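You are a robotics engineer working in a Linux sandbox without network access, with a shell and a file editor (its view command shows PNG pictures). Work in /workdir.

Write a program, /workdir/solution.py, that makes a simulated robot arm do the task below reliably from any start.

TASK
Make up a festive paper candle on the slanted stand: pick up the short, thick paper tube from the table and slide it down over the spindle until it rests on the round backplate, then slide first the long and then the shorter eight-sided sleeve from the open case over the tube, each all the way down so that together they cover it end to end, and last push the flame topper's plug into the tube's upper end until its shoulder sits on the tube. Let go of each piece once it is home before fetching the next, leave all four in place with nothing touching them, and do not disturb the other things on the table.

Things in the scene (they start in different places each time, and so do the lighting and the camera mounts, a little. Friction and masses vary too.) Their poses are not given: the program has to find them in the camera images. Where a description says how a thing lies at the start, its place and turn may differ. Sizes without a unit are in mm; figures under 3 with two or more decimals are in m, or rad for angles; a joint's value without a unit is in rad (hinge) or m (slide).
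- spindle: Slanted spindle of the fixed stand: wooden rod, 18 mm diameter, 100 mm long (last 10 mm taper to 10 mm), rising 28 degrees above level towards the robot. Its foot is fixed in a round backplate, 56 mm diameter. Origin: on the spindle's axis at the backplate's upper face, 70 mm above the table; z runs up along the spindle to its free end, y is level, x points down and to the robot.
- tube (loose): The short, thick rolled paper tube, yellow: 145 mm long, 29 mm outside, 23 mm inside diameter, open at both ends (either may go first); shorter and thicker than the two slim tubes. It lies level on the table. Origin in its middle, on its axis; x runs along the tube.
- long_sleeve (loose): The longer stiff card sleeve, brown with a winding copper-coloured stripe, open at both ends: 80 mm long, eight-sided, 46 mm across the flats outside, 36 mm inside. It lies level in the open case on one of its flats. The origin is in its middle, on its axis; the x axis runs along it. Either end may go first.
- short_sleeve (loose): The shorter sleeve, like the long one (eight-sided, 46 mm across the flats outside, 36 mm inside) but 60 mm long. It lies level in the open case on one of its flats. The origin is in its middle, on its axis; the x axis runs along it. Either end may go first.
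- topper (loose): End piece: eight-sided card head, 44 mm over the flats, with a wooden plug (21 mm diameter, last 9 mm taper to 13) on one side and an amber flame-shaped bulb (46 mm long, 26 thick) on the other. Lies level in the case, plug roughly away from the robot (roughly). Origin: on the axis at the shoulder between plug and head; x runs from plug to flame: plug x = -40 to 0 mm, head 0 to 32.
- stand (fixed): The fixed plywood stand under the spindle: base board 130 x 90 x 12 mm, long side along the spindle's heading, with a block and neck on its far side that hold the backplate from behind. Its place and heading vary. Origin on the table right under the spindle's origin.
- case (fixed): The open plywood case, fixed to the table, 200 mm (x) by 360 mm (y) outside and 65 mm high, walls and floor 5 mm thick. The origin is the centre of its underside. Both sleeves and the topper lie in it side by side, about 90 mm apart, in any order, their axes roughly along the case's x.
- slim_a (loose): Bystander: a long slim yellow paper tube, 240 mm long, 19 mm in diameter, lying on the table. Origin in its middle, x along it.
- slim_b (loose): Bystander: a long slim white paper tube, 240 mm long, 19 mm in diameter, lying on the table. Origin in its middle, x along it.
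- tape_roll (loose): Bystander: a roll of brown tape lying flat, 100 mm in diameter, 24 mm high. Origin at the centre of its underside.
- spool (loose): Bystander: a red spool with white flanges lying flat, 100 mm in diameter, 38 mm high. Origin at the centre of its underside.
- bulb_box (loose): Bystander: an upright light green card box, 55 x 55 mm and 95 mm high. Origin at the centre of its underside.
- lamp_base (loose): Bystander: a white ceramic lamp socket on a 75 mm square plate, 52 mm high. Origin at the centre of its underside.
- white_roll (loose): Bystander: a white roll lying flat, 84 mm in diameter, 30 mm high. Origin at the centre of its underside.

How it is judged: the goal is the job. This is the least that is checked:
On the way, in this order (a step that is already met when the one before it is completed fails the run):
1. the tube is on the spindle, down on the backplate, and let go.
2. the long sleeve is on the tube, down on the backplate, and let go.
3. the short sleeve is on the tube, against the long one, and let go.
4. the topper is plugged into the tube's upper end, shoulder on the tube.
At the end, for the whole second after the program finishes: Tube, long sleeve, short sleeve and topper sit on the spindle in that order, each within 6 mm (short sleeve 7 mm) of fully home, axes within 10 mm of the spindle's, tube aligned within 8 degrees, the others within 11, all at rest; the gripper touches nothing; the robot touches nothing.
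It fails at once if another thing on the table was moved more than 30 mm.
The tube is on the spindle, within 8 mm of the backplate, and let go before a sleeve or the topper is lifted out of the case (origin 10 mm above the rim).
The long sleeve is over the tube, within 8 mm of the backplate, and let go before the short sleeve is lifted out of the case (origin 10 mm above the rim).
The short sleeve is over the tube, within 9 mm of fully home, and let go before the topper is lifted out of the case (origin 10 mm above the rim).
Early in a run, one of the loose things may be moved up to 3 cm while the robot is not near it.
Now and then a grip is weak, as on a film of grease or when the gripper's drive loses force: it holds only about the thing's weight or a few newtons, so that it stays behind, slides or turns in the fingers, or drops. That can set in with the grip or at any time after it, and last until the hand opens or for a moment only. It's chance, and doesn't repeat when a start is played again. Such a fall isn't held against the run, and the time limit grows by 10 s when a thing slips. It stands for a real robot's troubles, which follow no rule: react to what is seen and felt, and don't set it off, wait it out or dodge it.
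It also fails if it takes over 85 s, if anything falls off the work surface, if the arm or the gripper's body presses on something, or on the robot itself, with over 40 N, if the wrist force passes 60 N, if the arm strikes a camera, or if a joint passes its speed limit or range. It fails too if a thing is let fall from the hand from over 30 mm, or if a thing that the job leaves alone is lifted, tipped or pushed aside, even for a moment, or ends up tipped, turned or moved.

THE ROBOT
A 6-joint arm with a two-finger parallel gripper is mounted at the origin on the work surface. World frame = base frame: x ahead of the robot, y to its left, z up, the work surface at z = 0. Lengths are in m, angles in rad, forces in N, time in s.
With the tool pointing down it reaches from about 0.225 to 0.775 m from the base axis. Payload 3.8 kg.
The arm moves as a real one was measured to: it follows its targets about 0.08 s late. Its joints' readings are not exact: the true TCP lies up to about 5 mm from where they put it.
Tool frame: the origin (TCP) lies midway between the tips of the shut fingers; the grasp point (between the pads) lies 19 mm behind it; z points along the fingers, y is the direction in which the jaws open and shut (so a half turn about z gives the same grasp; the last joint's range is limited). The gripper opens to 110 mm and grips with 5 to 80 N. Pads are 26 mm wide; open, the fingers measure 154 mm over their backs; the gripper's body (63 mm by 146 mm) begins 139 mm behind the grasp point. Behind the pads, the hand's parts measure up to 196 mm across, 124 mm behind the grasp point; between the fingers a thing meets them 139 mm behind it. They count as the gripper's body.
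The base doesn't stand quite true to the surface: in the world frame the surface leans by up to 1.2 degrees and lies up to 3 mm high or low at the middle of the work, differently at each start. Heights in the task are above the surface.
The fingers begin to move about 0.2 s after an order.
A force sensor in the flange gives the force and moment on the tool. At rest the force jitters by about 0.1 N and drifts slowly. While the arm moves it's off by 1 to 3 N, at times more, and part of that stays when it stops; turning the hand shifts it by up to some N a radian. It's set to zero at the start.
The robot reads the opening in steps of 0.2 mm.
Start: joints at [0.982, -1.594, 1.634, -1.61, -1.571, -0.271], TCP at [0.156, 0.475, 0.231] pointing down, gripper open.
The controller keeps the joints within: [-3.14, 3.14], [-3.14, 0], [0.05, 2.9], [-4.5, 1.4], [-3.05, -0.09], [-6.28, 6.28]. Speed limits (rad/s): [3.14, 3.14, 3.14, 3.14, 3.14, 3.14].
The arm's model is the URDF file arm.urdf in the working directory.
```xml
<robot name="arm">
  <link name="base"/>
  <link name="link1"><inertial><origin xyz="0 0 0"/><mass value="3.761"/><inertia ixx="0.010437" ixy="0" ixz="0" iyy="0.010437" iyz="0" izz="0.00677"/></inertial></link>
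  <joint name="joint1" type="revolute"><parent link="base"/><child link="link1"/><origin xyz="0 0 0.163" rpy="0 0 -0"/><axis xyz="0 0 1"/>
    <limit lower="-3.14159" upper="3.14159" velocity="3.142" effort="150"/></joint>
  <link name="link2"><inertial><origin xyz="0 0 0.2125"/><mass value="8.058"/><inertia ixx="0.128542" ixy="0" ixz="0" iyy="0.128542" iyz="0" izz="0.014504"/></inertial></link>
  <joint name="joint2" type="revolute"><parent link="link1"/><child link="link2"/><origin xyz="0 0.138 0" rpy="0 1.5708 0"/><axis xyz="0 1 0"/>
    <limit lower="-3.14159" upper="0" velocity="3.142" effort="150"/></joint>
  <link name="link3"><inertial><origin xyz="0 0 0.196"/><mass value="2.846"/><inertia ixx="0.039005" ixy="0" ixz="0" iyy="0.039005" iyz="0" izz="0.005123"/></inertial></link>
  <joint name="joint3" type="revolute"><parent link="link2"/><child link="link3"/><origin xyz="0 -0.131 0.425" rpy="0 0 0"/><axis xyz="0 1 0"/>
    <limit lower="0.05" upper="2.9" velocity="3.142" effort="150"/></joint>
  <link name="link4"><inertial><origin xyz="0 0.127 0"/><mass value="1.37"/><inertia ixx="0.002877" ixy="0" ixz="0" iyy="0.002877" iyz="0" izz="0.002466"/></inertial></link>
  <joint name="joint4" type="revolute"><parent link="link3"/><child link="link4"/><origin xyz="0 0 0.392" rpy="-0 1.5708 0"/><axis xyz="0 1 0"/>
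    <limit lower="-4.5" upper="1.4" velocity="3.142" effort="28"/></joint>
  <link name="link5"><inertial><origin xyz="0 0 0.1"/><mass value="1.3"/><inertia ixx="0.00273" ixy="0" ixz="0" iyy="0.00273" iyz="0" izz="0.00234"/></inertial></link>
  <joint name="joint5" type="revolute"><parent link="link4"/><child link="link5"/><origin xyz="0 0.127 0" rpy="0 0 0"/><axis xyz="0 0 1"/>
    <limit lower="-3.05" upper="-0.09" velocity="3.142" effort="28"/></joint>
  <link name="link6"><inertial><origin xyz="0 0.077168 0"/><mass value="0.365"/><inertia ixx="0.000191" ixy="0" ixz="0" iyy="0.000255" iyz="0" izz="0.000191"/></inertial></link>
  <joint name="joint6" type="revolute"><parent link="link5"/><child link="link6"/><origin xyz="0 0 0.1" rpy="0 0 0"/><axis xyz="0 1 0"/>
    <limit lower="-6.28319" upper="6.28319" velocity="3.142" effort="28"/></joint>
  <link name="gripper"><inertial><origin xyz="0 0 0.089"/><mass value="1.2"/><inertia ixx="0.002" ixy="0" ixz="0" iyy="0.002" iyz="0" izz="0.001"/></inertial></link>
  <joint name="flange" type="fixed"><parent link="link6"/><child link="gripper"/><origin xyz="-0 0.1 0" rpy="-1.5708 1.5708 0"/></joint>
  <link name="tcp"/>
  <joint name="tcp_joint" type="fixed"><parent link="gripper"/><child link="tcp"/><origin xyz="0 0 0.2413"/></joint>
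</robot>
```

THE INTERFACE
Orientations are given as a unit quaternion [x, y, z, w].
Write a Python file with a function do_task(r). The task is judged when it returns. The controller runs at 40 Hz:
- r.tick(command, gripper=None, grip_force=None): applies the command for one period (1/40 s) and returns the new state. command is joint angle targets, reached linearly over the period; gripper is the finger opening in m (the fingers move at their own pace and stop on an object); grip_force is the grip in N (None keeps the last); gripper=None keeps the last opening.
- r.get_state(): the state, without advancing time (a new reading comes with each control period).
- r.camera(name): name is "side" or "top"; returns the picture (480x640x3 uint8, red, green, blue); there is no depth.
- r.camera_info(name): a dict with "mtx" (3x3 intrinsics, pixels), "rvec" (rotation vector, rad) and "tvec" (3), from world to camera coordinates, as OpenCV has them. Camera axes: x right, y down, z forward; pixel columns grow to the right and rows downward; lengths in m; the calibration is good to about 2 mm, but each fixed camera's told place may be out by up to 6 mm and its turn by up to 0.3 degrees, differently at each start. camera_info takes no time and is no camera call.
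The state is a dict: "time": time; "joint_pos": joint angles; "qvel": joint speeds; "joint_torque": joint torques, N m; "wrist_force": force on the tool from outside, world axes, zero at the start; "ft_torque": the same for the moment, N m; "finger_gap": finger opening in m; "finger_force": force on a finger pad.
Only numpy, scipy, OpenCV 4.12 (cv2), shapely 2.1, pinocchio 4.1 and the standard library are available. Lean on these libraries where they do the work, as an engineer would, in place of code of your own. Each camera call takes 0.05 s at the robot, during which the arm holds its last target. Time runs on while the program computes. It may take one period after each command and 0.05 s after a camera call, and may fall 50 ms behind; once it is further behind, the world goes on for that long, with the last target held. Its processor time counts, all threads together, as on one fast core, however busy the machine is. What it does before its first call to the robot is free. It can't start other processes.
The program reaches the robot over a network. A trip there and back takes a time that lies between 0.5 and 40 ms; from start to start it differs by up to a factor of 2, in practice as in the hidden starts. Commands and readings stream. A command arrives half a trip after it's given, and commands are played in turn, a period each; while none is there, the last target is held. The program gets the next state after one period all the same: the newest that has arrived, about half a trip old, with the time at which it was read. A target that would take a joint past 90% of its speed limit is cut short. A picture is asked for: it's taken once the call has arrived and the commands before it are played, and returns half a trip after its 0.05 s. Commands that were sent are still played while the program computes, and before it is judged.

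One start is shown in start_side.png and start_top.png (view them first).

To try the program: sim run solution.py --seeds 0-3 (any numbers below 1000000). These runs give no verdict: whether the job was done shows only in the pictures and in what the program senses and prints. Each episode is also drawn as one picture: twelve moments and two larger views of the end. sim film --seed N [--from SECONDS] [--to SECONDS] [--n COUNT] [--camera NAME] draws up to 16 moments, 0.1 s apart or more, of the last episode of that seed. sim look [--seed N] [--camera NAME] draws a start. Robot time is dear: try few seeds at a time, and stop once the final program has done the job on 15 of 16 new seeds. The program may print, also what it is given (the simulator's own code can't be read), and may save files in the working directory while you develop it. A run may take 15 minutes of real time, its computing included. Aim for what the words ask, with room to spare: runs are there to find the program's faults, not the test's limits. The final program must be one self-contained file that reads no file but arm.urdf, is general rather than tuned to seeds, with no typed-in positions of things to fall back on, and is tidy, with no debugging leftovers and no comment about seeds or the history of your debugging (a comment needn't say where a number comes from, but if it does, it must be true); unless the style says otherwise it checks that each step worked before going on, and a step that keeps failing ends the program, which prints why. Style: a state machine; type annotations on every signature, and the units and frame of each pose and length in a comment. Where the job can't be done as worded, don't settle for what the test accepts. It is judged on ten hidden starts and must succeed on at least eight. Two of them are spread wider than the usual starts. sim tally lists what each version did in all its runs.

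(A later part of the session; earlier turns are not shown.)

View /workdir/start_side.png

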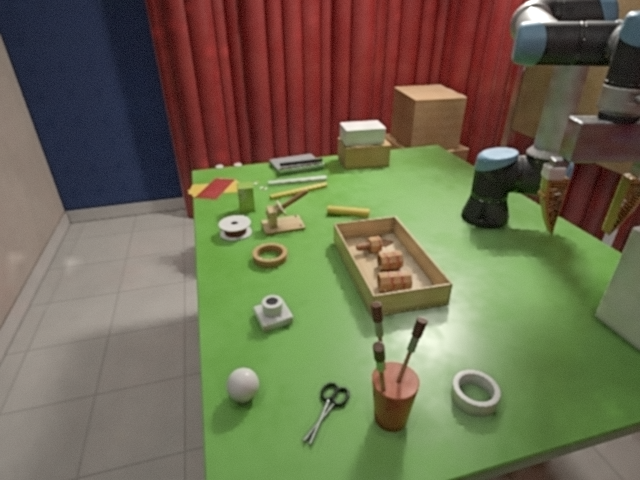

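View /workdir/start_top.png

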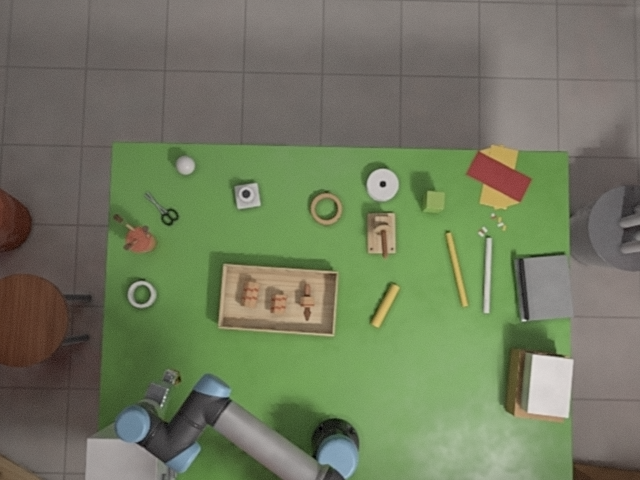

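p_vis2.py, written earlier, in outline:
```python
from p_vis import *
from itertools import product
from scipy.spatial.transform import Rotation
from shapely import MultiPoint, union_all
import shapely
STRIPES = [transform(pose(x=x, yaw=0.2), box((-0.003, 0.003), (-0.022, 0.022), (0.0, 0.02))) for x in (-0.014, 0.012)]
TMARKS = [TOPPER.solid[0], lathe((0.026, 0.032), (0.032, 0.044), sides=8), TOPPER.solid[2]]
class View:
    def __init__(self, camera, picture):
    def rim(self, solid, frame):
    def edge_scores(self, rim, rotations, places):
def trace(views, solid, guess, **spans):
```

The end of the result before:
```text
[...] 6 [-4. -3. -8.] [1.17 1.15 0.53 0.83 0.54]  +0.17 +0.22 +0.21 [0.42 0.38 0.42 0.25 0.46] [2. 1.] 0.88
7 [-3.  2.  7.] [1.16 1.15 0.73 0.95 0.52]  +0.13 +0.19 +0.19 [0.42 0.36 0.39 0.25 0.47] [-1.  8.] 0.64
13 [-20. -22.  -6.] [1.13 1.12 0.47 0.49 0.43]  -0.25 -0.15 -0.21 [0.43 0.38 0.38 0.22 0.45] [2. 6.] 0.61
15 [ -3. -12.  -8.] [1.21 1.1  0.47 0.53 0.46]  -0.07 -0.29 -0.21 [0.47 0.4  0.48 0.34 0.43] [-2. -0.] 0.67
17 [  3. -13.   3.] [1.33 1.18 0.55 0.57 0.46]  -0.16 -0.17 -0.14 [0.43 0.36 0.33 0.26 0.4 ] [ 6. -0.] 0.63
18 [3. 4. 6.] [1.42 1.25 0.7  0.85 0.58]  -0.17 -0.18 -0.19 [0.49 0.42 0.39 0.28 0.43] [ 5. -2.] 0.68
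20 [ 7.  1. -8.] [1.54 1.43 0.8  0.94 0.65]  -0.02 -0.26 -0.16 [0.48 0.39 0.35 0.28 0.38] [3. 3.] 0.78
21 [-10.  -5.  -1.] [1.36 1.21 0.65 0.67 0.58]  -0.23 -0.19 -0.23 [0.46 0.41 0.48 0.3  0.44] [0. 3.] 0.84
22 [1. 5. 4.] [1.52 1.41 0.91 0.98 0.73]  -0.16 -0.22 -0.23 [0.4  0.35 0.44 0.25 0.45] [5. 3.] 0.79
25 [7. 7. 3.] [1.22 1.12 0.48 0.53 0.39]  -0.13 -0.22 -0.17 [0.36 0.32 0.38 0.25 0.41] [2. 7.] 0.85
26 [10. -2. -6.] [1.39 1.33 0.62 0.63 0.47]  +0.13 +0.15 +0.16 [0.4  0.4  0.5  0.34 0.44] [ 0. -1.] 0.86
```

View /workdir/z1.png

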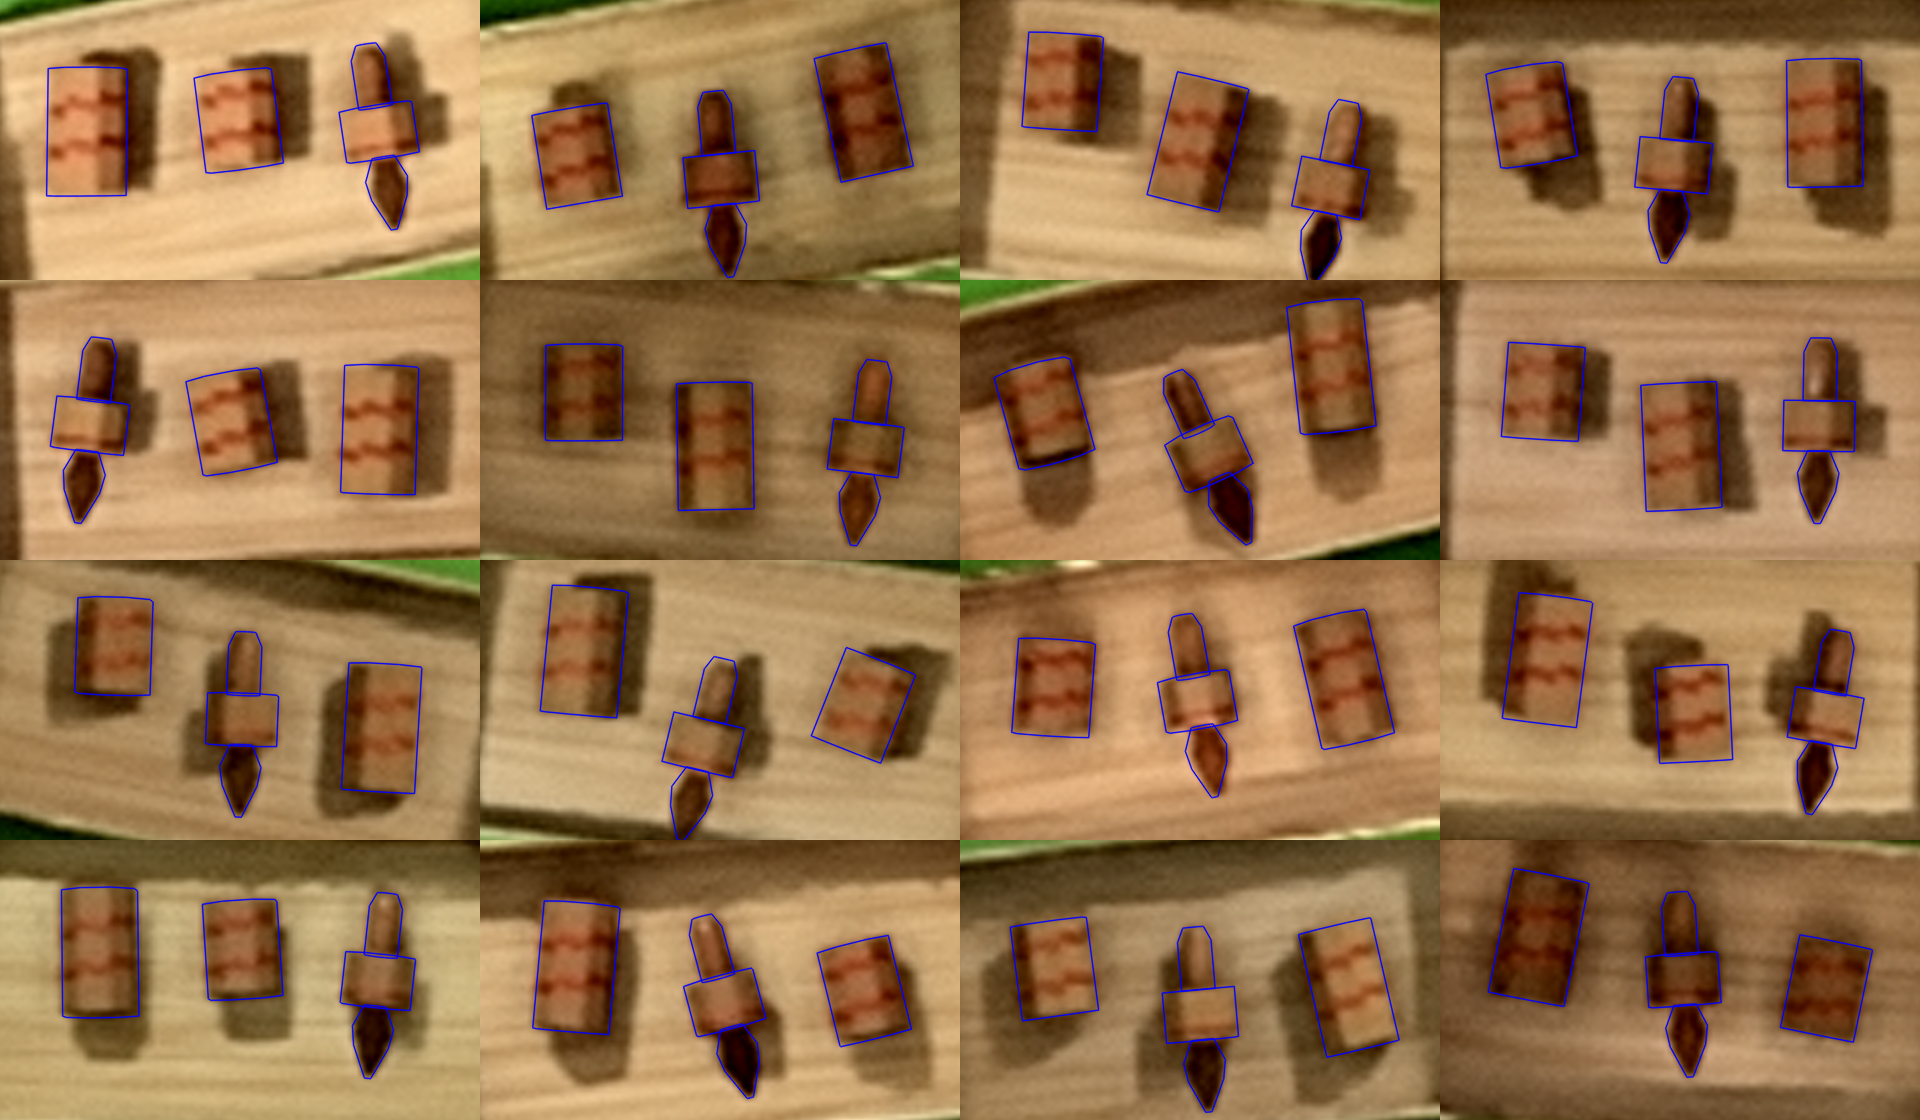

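```bash
cd /workdir; cat > p_arm.py <<'E'
from p_vis2 import *
PERIOD = 1 / 40
LEAN = np.radians(14)
TOOL_IN_HAND = pose(pitch=LEAN) * pose(roll=np.pi)

def smooth(s): 
    s=np.clip(s,0,1); return s**3*(10-15*s+6*s*s)

class Arm:
    def __init__(self, r):
        self.r=r; self.model=pin.buildModelFromUrdf("arm.urdf"); self.data=self.model.createData()
        self.tcp=self.model.getFrameId("tcp"); self.state=r.get_state(); self.q=np.array(self.state["joint_pos"])
        self.target=self.forward(self.q); self.opening=None; self.grip=None; self.log=[]; self.tag=''
    def forward(self,q):
        pin.framesForwardKinematics(self.model,self.data,q); return self.data.oMf[self.tcp]*TOOL_IN_HAND.inverse()
    def inverse(self,hand,q):
        goal=hand*TOOL_IN_HAND
        for _ in range(30):
            J=pin.computeFrameJacobian(self.model,self.data,q,self.tcp,pin.LOCAL)
            e=pin.log6((self.forward(q)*TOOL_IN_HAND).actInv(goal)).vector
            if np.linalg.norm(e)<1e-6: return q
            q=q+np.linalg.solve(J.T@J+1e-6*np.eye(6),J.T@e)
        raise StepFailed('reach')
    def step(self,hand):
        self.target=hand; self.q=self.inverse(hand,self.q); self.state=s=self.r.tick(self.q,self.opening,self.grip)
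        self.log.append((self.tag,s['time'],hand.homogeneous.copy(),self.forward(s['joint_pos']).homogeneous.copy(),s['wrist_force'],s['ft_torque'],s['finger_gap'],s['finger_force']))
    def wait(self,t):
        for _ in range(round(t/PERIOD)): self.step(self.target)
    def move(self,goal,t):
        a=self.target;w=pin.log3(a.rotation.T@goal.rotation);n=round(t/PERIOD)
        for s in smooth(np.arange(1,n+1)/n): self.step(Pose(a.rotation@pin.exp3(w*s),a.translation+s*(goal.translation-a.translation)))
    def touch(self,v,lim,far):
        f0=self.state['wrist_force'].copy()
        for _ in range(int(far/v/PERIOD)):
            self.step(self.target*pose(z=-v*PERIOD))
            if np.linalg.norm(self.state['wrist_force']-f0)>lim: return
E
cat > e1.py <<'E'
import sys; sys.path.insert(0,'/workdir')
from p_arm import *
import pickle
def do_task(r):
    a=Arm(r);pics={}
    print(np.degrees(heading(a.target)),a.target.translation)
    cam=Camera(r.camera_info('top'));T=View(cam,r.camera('top'));g=-.3;wood=.14;wy=.23
    case,m1=search(cam,ramp(T.red,g+.15,g+.45),[CASE],0,np.pi)
    ev=ramp(T.red,g+.1,wood-.05)
    st,m2=search(cam,ev*(1-cam.outline([CASE],case,(slice(0,480),slice(0,640)))),[BOARD],0,np.pi)
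    if st.rotation[0,0]>0: st=st*pose(yaw=np.pi)
    tb,m=search(cam,ramp(T.red,g+.1,wood-.12)*ramp(T.yellow,wy+.08,wy+.2),TUBE.solid,.0145,np.pi)
    if tb.rotation[0,0]>0: tb=tb*pose(yaw=np.pi)
    sp=st*SPINDLE_ON_STAND
    def snap(n): pics[n]=(r.camera('top'),r.camera('side'),a.target.homogeneous.copy())
    try:
        a.opening=.06;a.grip=5;a.tag='travel'
        a.move(sp*pose(x=.065,z=.08),2.);a.move(sp*pose(x=.065,z=-.017),.8);a.wait(.4)
        a.tag='pinch';a.opening=0.;
        for i in range(50):
            a.wait(PERIOD)
            if np.linalg.norm(a.state['wrist_force'])>25:break
        a.tag='open';a.opening=.06;a.wait(.7);a.tag='up';a.move(sp*pose(x=.065,z=.035),.6);a.opening=0;a.grip=20;a.wait(.8)
        a.tag='touch';a.touch(.012,4,.05);a.tag='hold';a.wait(.4);snap('touch');a.tag='back'
        for i in range(25):a.step(a.target*pose(z=.004*PERIOD))
        a.tag='travel';a.move(shifted(a.target,(0,0,.05)),.5);a.opening=.06
        a.move(tb*pose(z=.13),1.2);a.move(tb*pose(z=.005),.9);a.wait(.2)
        a.tag='touch2';a.touch(.012,4,.04);a.tag='hold2';a.wait(.4);a.tag='back2'
        for i in range(40):a.step(a.target*pose(z=.004*PERIOD))
        a.tag='grip';a.opening=0;a.grip=25;a.wait(1.);snap('grip')
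        a.tag='lift';a.move(tb*pose(z=.2),1.);a.move(sp*pose(x=.19,z=-.01),1.5);a.wait(.4);snap('pre')
    finally: pickle.dump((a.log,pics,sp.homogeneous),open('data/e1.pkl','wb'))
E
sim run e1.py --seeds 1
cat > pl.py <<'E'
import pickle,sys,numpy as np
np.set_printoptions(precision=2,suppress=True,linewidth=200,floatmode='fixed',sign=' ')
log,pics,sp=pickle.load(open('data/e1.pkl','rb'))
last=None
for i,(tag,t,c,m,f,tq,g,ff) in enumerate(log):
    if tag!=last: ref=np.linalg.inv(c);last=tag
    nxt=log[min(i+8,len(log)-1)][0]
    k={'travel':16,'lift':12,'up':8,'open':3,'touch':8,'touch2':8,'back':3,'back2':3}.get(tag,2)
    if i%k==0 or (tag[:5]=='touch' and nxt!=tag): print(tag,'%.2f'%t,(ref@c)[2,3].round(5)*1e3//.01/100,(ref@m)[:3,3]*1e3,c[:3,:3].T@f,'%.1f %.1f'%(g*1e3,ff))
E
python3 pl.py
```

```text
seed 1: ran (20.27 s, 0.16 s of it while the program computed)
  peaks (forces smoothed over 0.04 s; joint_speed as a share of its limit): {'wrist_N': 41.64, 'joint_speed': 0.4}
  printed:
    -108.20904111458857 [0.15623044 0.47496346 0.23109935]
seed 1 drawn, picture: /workdir/pics/film_17_1.png
1 run
travel 0.25 -0.0 [-0.01 -0.02  0.00] [-0.07 -0.06 -0.28] 110.6 0.0
travel 0.65 -9.3 [10.23 18.67 -4.68] [-1.56 -1.63 -0.16] 63.7 0.0
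travel 1.05 -46.41 [ 76.68 141.01 -34.83] [ 1.58 -2.47  0.72] 59.9 0.0
travel 1.45 -96.3 [184.97 339.42 -83.96] [-0.48 -0.85 -0.23] 59.9 0.0
travel 1.85 -130.15 [ 273.45  500.40 -124.41] [ 2.56 -0.14  1.30] 59.9 0.0
travel 2.25 -136.85 [ 300.78  550.18 -136.92] [ 2.37 -0.77 -0.92] 59.9 0.0
travel 2.65 -186.61 [ 302.11  538.21 -166.31] [ 3.08 -0.84  0.85] 59.9 0.0
travel 3.05 -225.98 [ 304.51  512.67 -225.15] [ 2.82 -0.56 -1.39] 59.9 0.0
pinch 3.45 0.0 [-0.00 -0.01  0.00] [ 3.05 -1.35 -0.55] 59.9 0.0
pinch 3.50 0.0 [-0.01  0.00  0.01] [ 2.90 -1.23 -0.50] 59.9 0.0
pinch 3.55 0.0 [-0.00  0.00 -0.00] [ 2.86 -1.18 -0.28] 59.9 0.0
pinch 3.60 0.0 [-0.00  0.00 -0.00] [ 2.89 -1.12 -0.61] 59.9 0.0
pinch 3.65 0.0 [-0.00  0.00  0.00] [ 3.06 -1.11 -0.57] 59.9 0.0
pinch 3.70 0.0 [ 0.00  0.00 -0.00] [ 3.02 -0.98 -0.48] 53.3 0.0
pinch 3.75 0.0 [ 0.02  0.36  0.04] [ 0.97  9.69 -1.32] 40.7 5.0
pinch 3.80 0.0 [ 0.05  1.17  0.12] [ 1.49  8.66 -3.42] 39.2 5.0
pinch 3.85 0.0 [ 0.05  1.29  0.09] [ 1.52  8.19 -3.20] 38.8 5.0
pinch 3.90 0.0 [ 0.05  1.32  0.10] [ 1.88  8.16 -3.12] 38.8 5.0
pinch 3.95 0.0 [ 0.05  1.34  0.10] [ 1.64  8.41 -3.05] 38.8 5.0
pinch 4.00 0.0 [ 0.05  1.36  0.10] [ 1.64  8.14 -3.05] 38.8 5.0
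pinch 4.05 0.0 [ 0.05  1.35  0.10] [ 1.78  8.17 -3.27] 38.8 5.0
pinch 4.10 0.0 [ 0.06  1.35  0.09] [ 1.75  8.23 -3.38] 38.8 5.0
pinch 4.15 0.0 [ 0.05  1.35  0.09] [ 1.58  8.32 -3.12] 38.8 5.0
pinch 4.20 0.0 [ 0.05  1.35  0.09] [ 1.72  8.30 -3.17] 38.8 5.0
pinch 4.25 0.0 [ 0.05  1.35  0.10] [ 1.69  8.30 -3.22] 38.8 5.0
pinch 4.30 0.0 [ 0.05  1.34  0.09] [ 1.92  8.12 -3.20] 38.8 5.0
pinch 4.35 0.0 [ 0.06  1.35  0.09] [ 1.97  7.99 -3.07] 38.8 5.0
pinch 4.40 0.0 [ 0.05  1.36  0.11] [ 1.80  8.35 -3.08] 38.8 5.0
pinch 4.45 0.0 [ 0.05  1.35  0.10] [ 1.82  8.28 -3.23] 38.8 5.0
pinch 4.50 0.0 [ 0.05  1.36  0.10] [ 1.73  8.14 -2.80] 38.8 5.0
pinch 4.55 0.0 [ 0.05  1.36  0.10] [ 1.73  8.17 -3.18] 38.8 5.0
pinch 4.60 0.0 [ 0.05  1.35  0.09] [ 1.46  8.28 -3.22] 38.8 5.0
pinch 4.65 0.0 [ 0.05  1.35  0.10] [ 1.85  8.43 -3.09] 38.8 5.0
open 4.75 0.0 [ 0.05  1.35  0.11] [ 1.61  8.03 -3.08] 38.8 5.0
open 4.83 0.0 [ 0.05  1.36  0.10] [ 1.56  8.11 -3.17] 38.8 5.0
open 4.90 0.0 [ 0.06  1.36  0.09] [ 1.90  8.23 -3.05] 38.8 5.0
open 4.97 0.0 [ 0.02  0.29 -0.02] [ 3.02 -1.04 -1.17] 51.5 0.0
open 5.05 0.0 [ 0.01  0.04 -0.02] [ 3.06 -0.87 -1.00] 58.3 0.0
open 5.12 0.0 [ 0.00  0.01 -0.01] [ 2.98 -0.75 -0.84] 59.6 0.0
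open 5.20 0.0 [-0.00  0.00 -0.00] [ 2.87 -0.93 -1.02] 59.9 0.0
open 5.28 0.0 [ 0.00 -0.00  0.00] [ 2.89 -0.86 -0.57] 59.9 0.0
open 5.35 0.0 [ 0.00 -0.01  0.00] [ 2.88 -0.87 -1.04] 59.9 0.0
up 5.45 0.8 [ 0.00 -0.00 -0.04] [ 3.04 -0.78 -1.12] 59.9 0.0
up 5.65 21.91 [ 0.14 -0.13  8.14] [ 2.41 -0.88 -3.30] 59.9 0.0
up 5.85 48.6 [-0.06  0.06 37.51] [ 3.27 -0.58 -1.03] 59.9 0.0
up 6.05 51.95 [-0.11  0.09 51.91] [ 3.10 -0.62 -0.74] 59.9 0.0
up 6.25 51.95 [  0.00   0.01  51.96] [ 3.24 -0.93 -1.40] 53.1 0.0
up 6.45 51.95 [ 0.00 -0.01 51.97] [ 3.30 -0.76 -1.55] 2.2 0.0
up 6.65 51.95 [-0.00 -0.00 51.97] [ 3.32 -1.00 -1.56] 0.5 0.0
touch 6.85 -0.6 [-0.00  0.02  0.27] [ 3.24 -0.94 -1.25] 0.5 0.0
touch 7.05 -3.0 [-0.00  0.01 -1.81] [ 2.38 -0.26 -0.99] 0.5 0.0
touch 7.25 -5.41 [-0.00 -0.00 -4.21] [ 3.48 -0.58 -1.11] 0.5 0.0
touch 7.45 -7.8 [-0.00  0.00 -6.61] [ 3.46 -0.72 -0.70] 0.5 0.0
touch 7.65 -10.21 [-0.00 -0.00 -9.00] [ 3.12 -0.39 -0.59] 0.5 0.0
touch 7.85 -12.6 [  0.00   0.00 -11.41] [ 3.18 -1.01 -0.35] 0.5 0.0
touch 8.05 -15.0 [ -0.01  -0.01 -13.80] [ 3.12 -0.78 -0.33] 0.5 0.0
touch 8.25 -17.4 [ -0.00   0.01 -16.20] [ 3.23 -1.05 -0.53] 0.5 0.0
touch 8.45 -19.81 [ -0.00  -0.00 -18.60] [ 2.82 -0.88 -0.80] 0.5 0.0
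touch 8.65 -22.2 [  0.00   0.01 -21.01] [ 3.37 -0.93 -0.70] 0.5 0.0
touch 8.85 -24.61 [ -0.00   0.00 -23.40] [ 3.28 -0.89 -0.38] 0.5 0.0
touch 8.97 -26.11 [ -0.00  -0.00 -24.91] [ 3.45 -1.12 -1.05] 0.5 0.0
touch 9.00 -26.4 [  0.00   0.00 -25.21] [ 3.26 -0.88 -0.68] 0.5 0.0
touch 9.03 -26.71 [ -0.00  -0.00 -25.51] [ 3.05 -0.71 -0.70] 0.5 0.2
touch 9.05 -27.0 [ -0.02  -0.02 -25.79] [ 2.82 -1.26  0.05] 0.5 0.4
touch 9.07 -27.31 [ -0.03  -0.06 -26.06] [ 3.19 -1.42  0.47] 0.5 0.8
touch 9.10 -27.6 [ -0.05  -0.08 -26.33] [ 3.24 -1.91  1.17] 0.5 1.1
touch 9.12 -27.91 [ -0.08  -0.13 -26.58] [ 3.63 -2.58  1.92] 0.5 1.5
touch 9.15 -28.2 [ -0.10  -0.19 -26.82] [ 3.32 -2.79  3.14] 0.5 1.9
hold 9.20 0.0 [-0.16 -0.29  0.89] [ 3.38 -4.12  4.56] 0.5 2.8
hold 9.25 0.0 [-0.20 -0.42  0.54] [ 3.13 -5.00  5.16] 0.5 3.3
hold 9.30 0.0 [-0.21 -0.46  0.48] [ 3.52 -5.03  5.39] 0.5 3.3
hold 9.35 0.0 [-0.22 -0.45  0.50] [ 3.59 -4.91  5.06] 0.5 3.2
hold 9.40 0.0 [-0.21 -0.45  0.49] [ 3.46 -4.94  4.94] 0.5 3.2
hold 9.45 0.0 [-0.22 -0.46  0.49] [ 3.67 -4.90  5.12] 0.5 3.2
hold 9.50 0.0 [-0.22 -0.46  0.49] [ 3.45 -5.12  5.01] 0.5 3.2
hold 9.55 0.0 [-0.22 -0.46  0.50] [ 3.41 -5.03  5.01] 0.5 3.2
back 9.79 0.2 [-0.22 -0.47  0.41] [ 3.51 -4.86  4.93] 0.5 3.2
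back 9.87 0.49 [-0.18 -0.51  0.53] [ 3.17 -4.66  3.19] 0.5 2.7
back 9.94 0.8 [-0.16 -0.54  0.68] [ 3.05 -4.94  1.38] 0.5 2.3
back 10.02 1.1 [-0.12 -0.56  0.82] [ 2.63 -4.71 -0.07] 0.5 1.9
back 10.09 1.39 [-0.09 -0.52  1.02] [ 2.71 -4.00 -0.21] 0.5 1.5
back 10.17 1.69 [-0.06 -0.43  1.29] [ 3.19 -3.35  0.06] 0.5 1.3
back 10.24 1.99 [-0.05 -0.35  1.59] [ 2.95 -2.59 -0.37] 0.5 1.0
back 10.32 2.29 [-0.03 -0.26  1.88] [ 2.90 -1.87 -0.57] 0.5 0.7
travel 10.42 1.11 [-0.04 -0.16 -0.17] [ 2.78 -1.54 -0.72] 0.5 0.4
travel 10.82 44.04 [ 20.59   0.13  39.30] [ 3.61 -1.70 -0.06] 0.5 0.0
travel 11.22 26.79 [ 36.03  12.68  35.83] [ 1.61 -2.27  0.05] 42.7 0.0
travel 11.62 -28.79 [116.54  91.66 -15.00] [ 6.04 -0.54 -1.21] 59.9 0.0
travel 12.02 -52.01 [172.99 147.15 -51.09] [ 4.75  0.62 -1.10] 59.9 0.0
travel 12.42 -90.28 [164.18 149.07 -71.04] [ 5.24 -0.52  2.07] 59.9 0.0
travel 12.82 -160.02 [ 122.06  148.56 -150.70] [ 6.81 -3.64 18.87] 59.9 11.7
touch2 13.17 0.0 [-0.61  2.11  2.05] [  8.24   1.22  21.85] 60.1 52.4
touch2 13.19 -0.3 [-0.61  2.10  2.05] [  8.30   1.45  21.48] 60.1 52.4
touch2 13.22 -0.6 [-0.61  2.12  2.02] [  8.25   1.77  22.51] 60.1 52.5
touch2 13.24 -0.91 [-0.64  2.18  1.94] [  8.10   1.89  23.18] 60.1 53.1
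touch2 13.27 -1.2 [-0.68  2.29  1.81] [  7.81   1.86  24.19] 60.1 54.0
touch2 13.29 -1.5 [-0.72  2.42  1.65] [  7.90   2.40  25.42] 60.1 55.0
touch2 13.32 -1.81 [-0.77  2.56  1.48] [  7.75   2.66  26.53] 60.1 56.1
hold2 13.37 0.0 [-0.90  2.85  2.92] [  7.21   3.82  28.40] 60.1 58.5
hold2 13.42 0.0 [-0.98  3.05  2.66] [  7.32   4.24  28.78] 60.1 60.3
hold2 13.47 0.0 [-1.02  3.11  2.58] [  7.07   4.15  29.07] 60.1 60.7
hold2 13.52 0.0 [-1.02  3.13  2.58] [  7.17   3.70  29.02] 60.1 60.7
hold2 13.57 0.0 [-1.02  3.13  2.57] [  7.15   4.01  28.83] 60.1 60.7
hold2 13.62 0.0 [-1.02  3.13  2.58] [  7.16   3.98  28.56] 60.1 60.7
hold2 13.67 0.0 [-1.02  3.13  2.58] [  6.99   4.04  28.79] 60.1 60.7
hold2 13.72 0.0 [-1.02  3.13  2.58] [  7.54   4.07  28.58] 60.1 60.7
back2 13.77 0.1 [-1.02  3.13  2.48] [  7.07   3.93  28.64] 60.1 60.7
back2 13.84 0.4 [-1.01  3.06  2.56] [  6.97   3.58  27.44] 60.1 60.1
back2 13.92 0.69 [-0.98  2.86  2.72] [  6.81   2.51  26.18] 60.1 58.9
back2 13.99 0.99 [-0.96  2.67  2.89] [  6.15   2.32  24.93] 60.1 57.8
back2 14.07 1.3 [-0.94  2.48  3.06] [  6.35   1.69  23.91] 60.1 56.6
back2 14.14 1.6 [-0.92  2.29  3.24] [  6.06   0.99  22.48] 60.1 55.5
back2 14.22 1.89 [-0.90  2.10  3.41] [  5.26   0.63  20.87] 60.1 54.4
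back2 14.29 2.2 [-0.88  1.91  3.58] [ 5.02 -0.39 19.96] 60.1 53.3
back2 14.37 2.49 [-0.86  1.70  3.74] [ 5.14 -0.60 18.21] 59.9 52.3
back2 14.44 2.79 [-0.83  1.51  3.91] [ 4.93 -1.15 16.31] 59.9 51.2
back2 14.52 3.1 [-0.82  1.31  4.08] [ 4.48 -1.71 15.22] 59.9 50.2
back2 14.59 3.39 [-0.80  1.11  4.25] [ 3.64 -2.14 13.64] 59.9 49.2
back2 14.67 3.7 [-0.78  0.91  4.41] [ 3.20 -2.36 12.18] 59.9 48.2
grip 14.77 0.0 [-0.74  0.70  0.74] [ 2.30 -1.37  8.60] 59.9 46.8
grip 14.82 0.0 [-0.65  0.68  0.78] [ 2.83 -0.54  7.39] 59.9 46.5
grip 14.87 0.0 [-0.62  0.70  0.79] [ 2.78 -0.72  7.44] 59.9 46.5
grip 14.92 0.0 [-0.62  0.70  0.80] [ 2.58 -0.84  7.56] 59.9 46.6
grip 14.97 0.0 [-0.58  0.76  0.81] [ 4.55  1.33  8.45] 58.4 46.6
grip 15.02 0.0 [-0.45  0.90  0.81] [ 4.59  1.44  8.12] 45.8 46.6
grip 15.07 0.0 [-0.43  0.93  0.83] [ 4.51  1.00  8.62] 27.7 46.8
grip 15.12 0.0 [-0.44  0.85  0.80] [ 4.81  0.66  8.60] 22.7 59.8
grip 15.17 0.0 [-0.44  0.85  0.80] [ 4.74  0.66  8.65] 22.7 59.8
grip 15.22 0.0 [-0.43  0.86  0.81] [ 4.69  0.55  8.56] 22.7 59.8
grip 15.27 0.0 [-0.43  0.86  0.81] [ 4.76  0.61  8.75] 22.7 59.8
grip 15.32 0.0 [-0.44  0.86  0.81] [ 4.44  0.63  8.55] 22.7 59.8
grip 15.37 0.0 [-0.43  0.86  0.81] [ 4.67  0.90  8.79] 22.7 59.8
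grip 15.42 0.0 [-0.44  0.86  0.81] [ 4.56  0.88  8.58] 22.7 59.8
grip 15.47 0.0 [-0.44  0.86  0.81] [ 4.54  0.85  8.68] 22.7 59.8
grip 15.52 0.0 [-0.43  0.86  0.81] [ 4.49  0.76  8.55] 22.7 59.8
grip 15.57 0.0 [-0.43  0.86  0.80] [ 4.65  0.76  8.49] 22.7 59.8
grip 15.62 0.0 [-0.44  0.85  0.81] [ 4.55  0.80  8.63] 22.7 59.8
grip 15.67 0.0 [-0.44  0.85  0.80] [ 4.72  0.83  8.52] 22.7 59.8
grip 15.72 0.0 [-0.44  0.86  0.80] [ 4.41  0.79  8.51] 22.7 59.8
lift 16.18 31.46 [ 0.22 -0.43 11.54] [ 5.62 -1.85 -3.22] 22.6 56.9
lift 16.48 131.77 [-0.04  0.14 96.53] [ 5.48 -0.55 -2.36] 22.6 56.9
lift 16.78 191.42 [ -0.15   0.37 181.61] [ 4.94 -0.50 -0.08] 22.6 56.9
lift 17.08 191.83 [ -0.19  -0.50 192.83] [ 5.29 -0.15 -1.62] 22.6 56.9
lift 17.38 179.6 [ -7.72 -18.08 185.07] [ 5.44  0.38 -2.50] 22.6 56.9
lift 17.68 157.01 [-27.83 -64.46 164.92] [ 4.82 -0.44 -1.70] 22.6 56.9
lift 17.98 136.75 [ -50.20 -116.09  142.40] [ 3.35 -0.99 -2.13] 22.6 56.9
lift 18.28 129.11 [ -62.25 -144.03  130.10] [ 2.33 -1.23 -0.86] 22.6 56.9
lift 18.58 128.93 [ -63.48 -146.94  128.89] [ 3.38 -0.39 -1.37] 22.6 56.9
```

View /workdir/pics/film_17_1.png

```bash
cd /workdir; python3 -c "
import pickle,cv2,numpy as np
log,p,sp=pickle.load(open('data/e1.pkl','rb'))
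cv2.imwrite('z1.png',cv2.resize(np.vstack([np.hstack([p[k][0][200:340,280:480],p[k][1][130:270,250:450]]) for k in p]),None,fx=4,fy=4,interpolation=cv2.INTER_CUBIC)[...,::-1])"
```

View /workdir/z1.png

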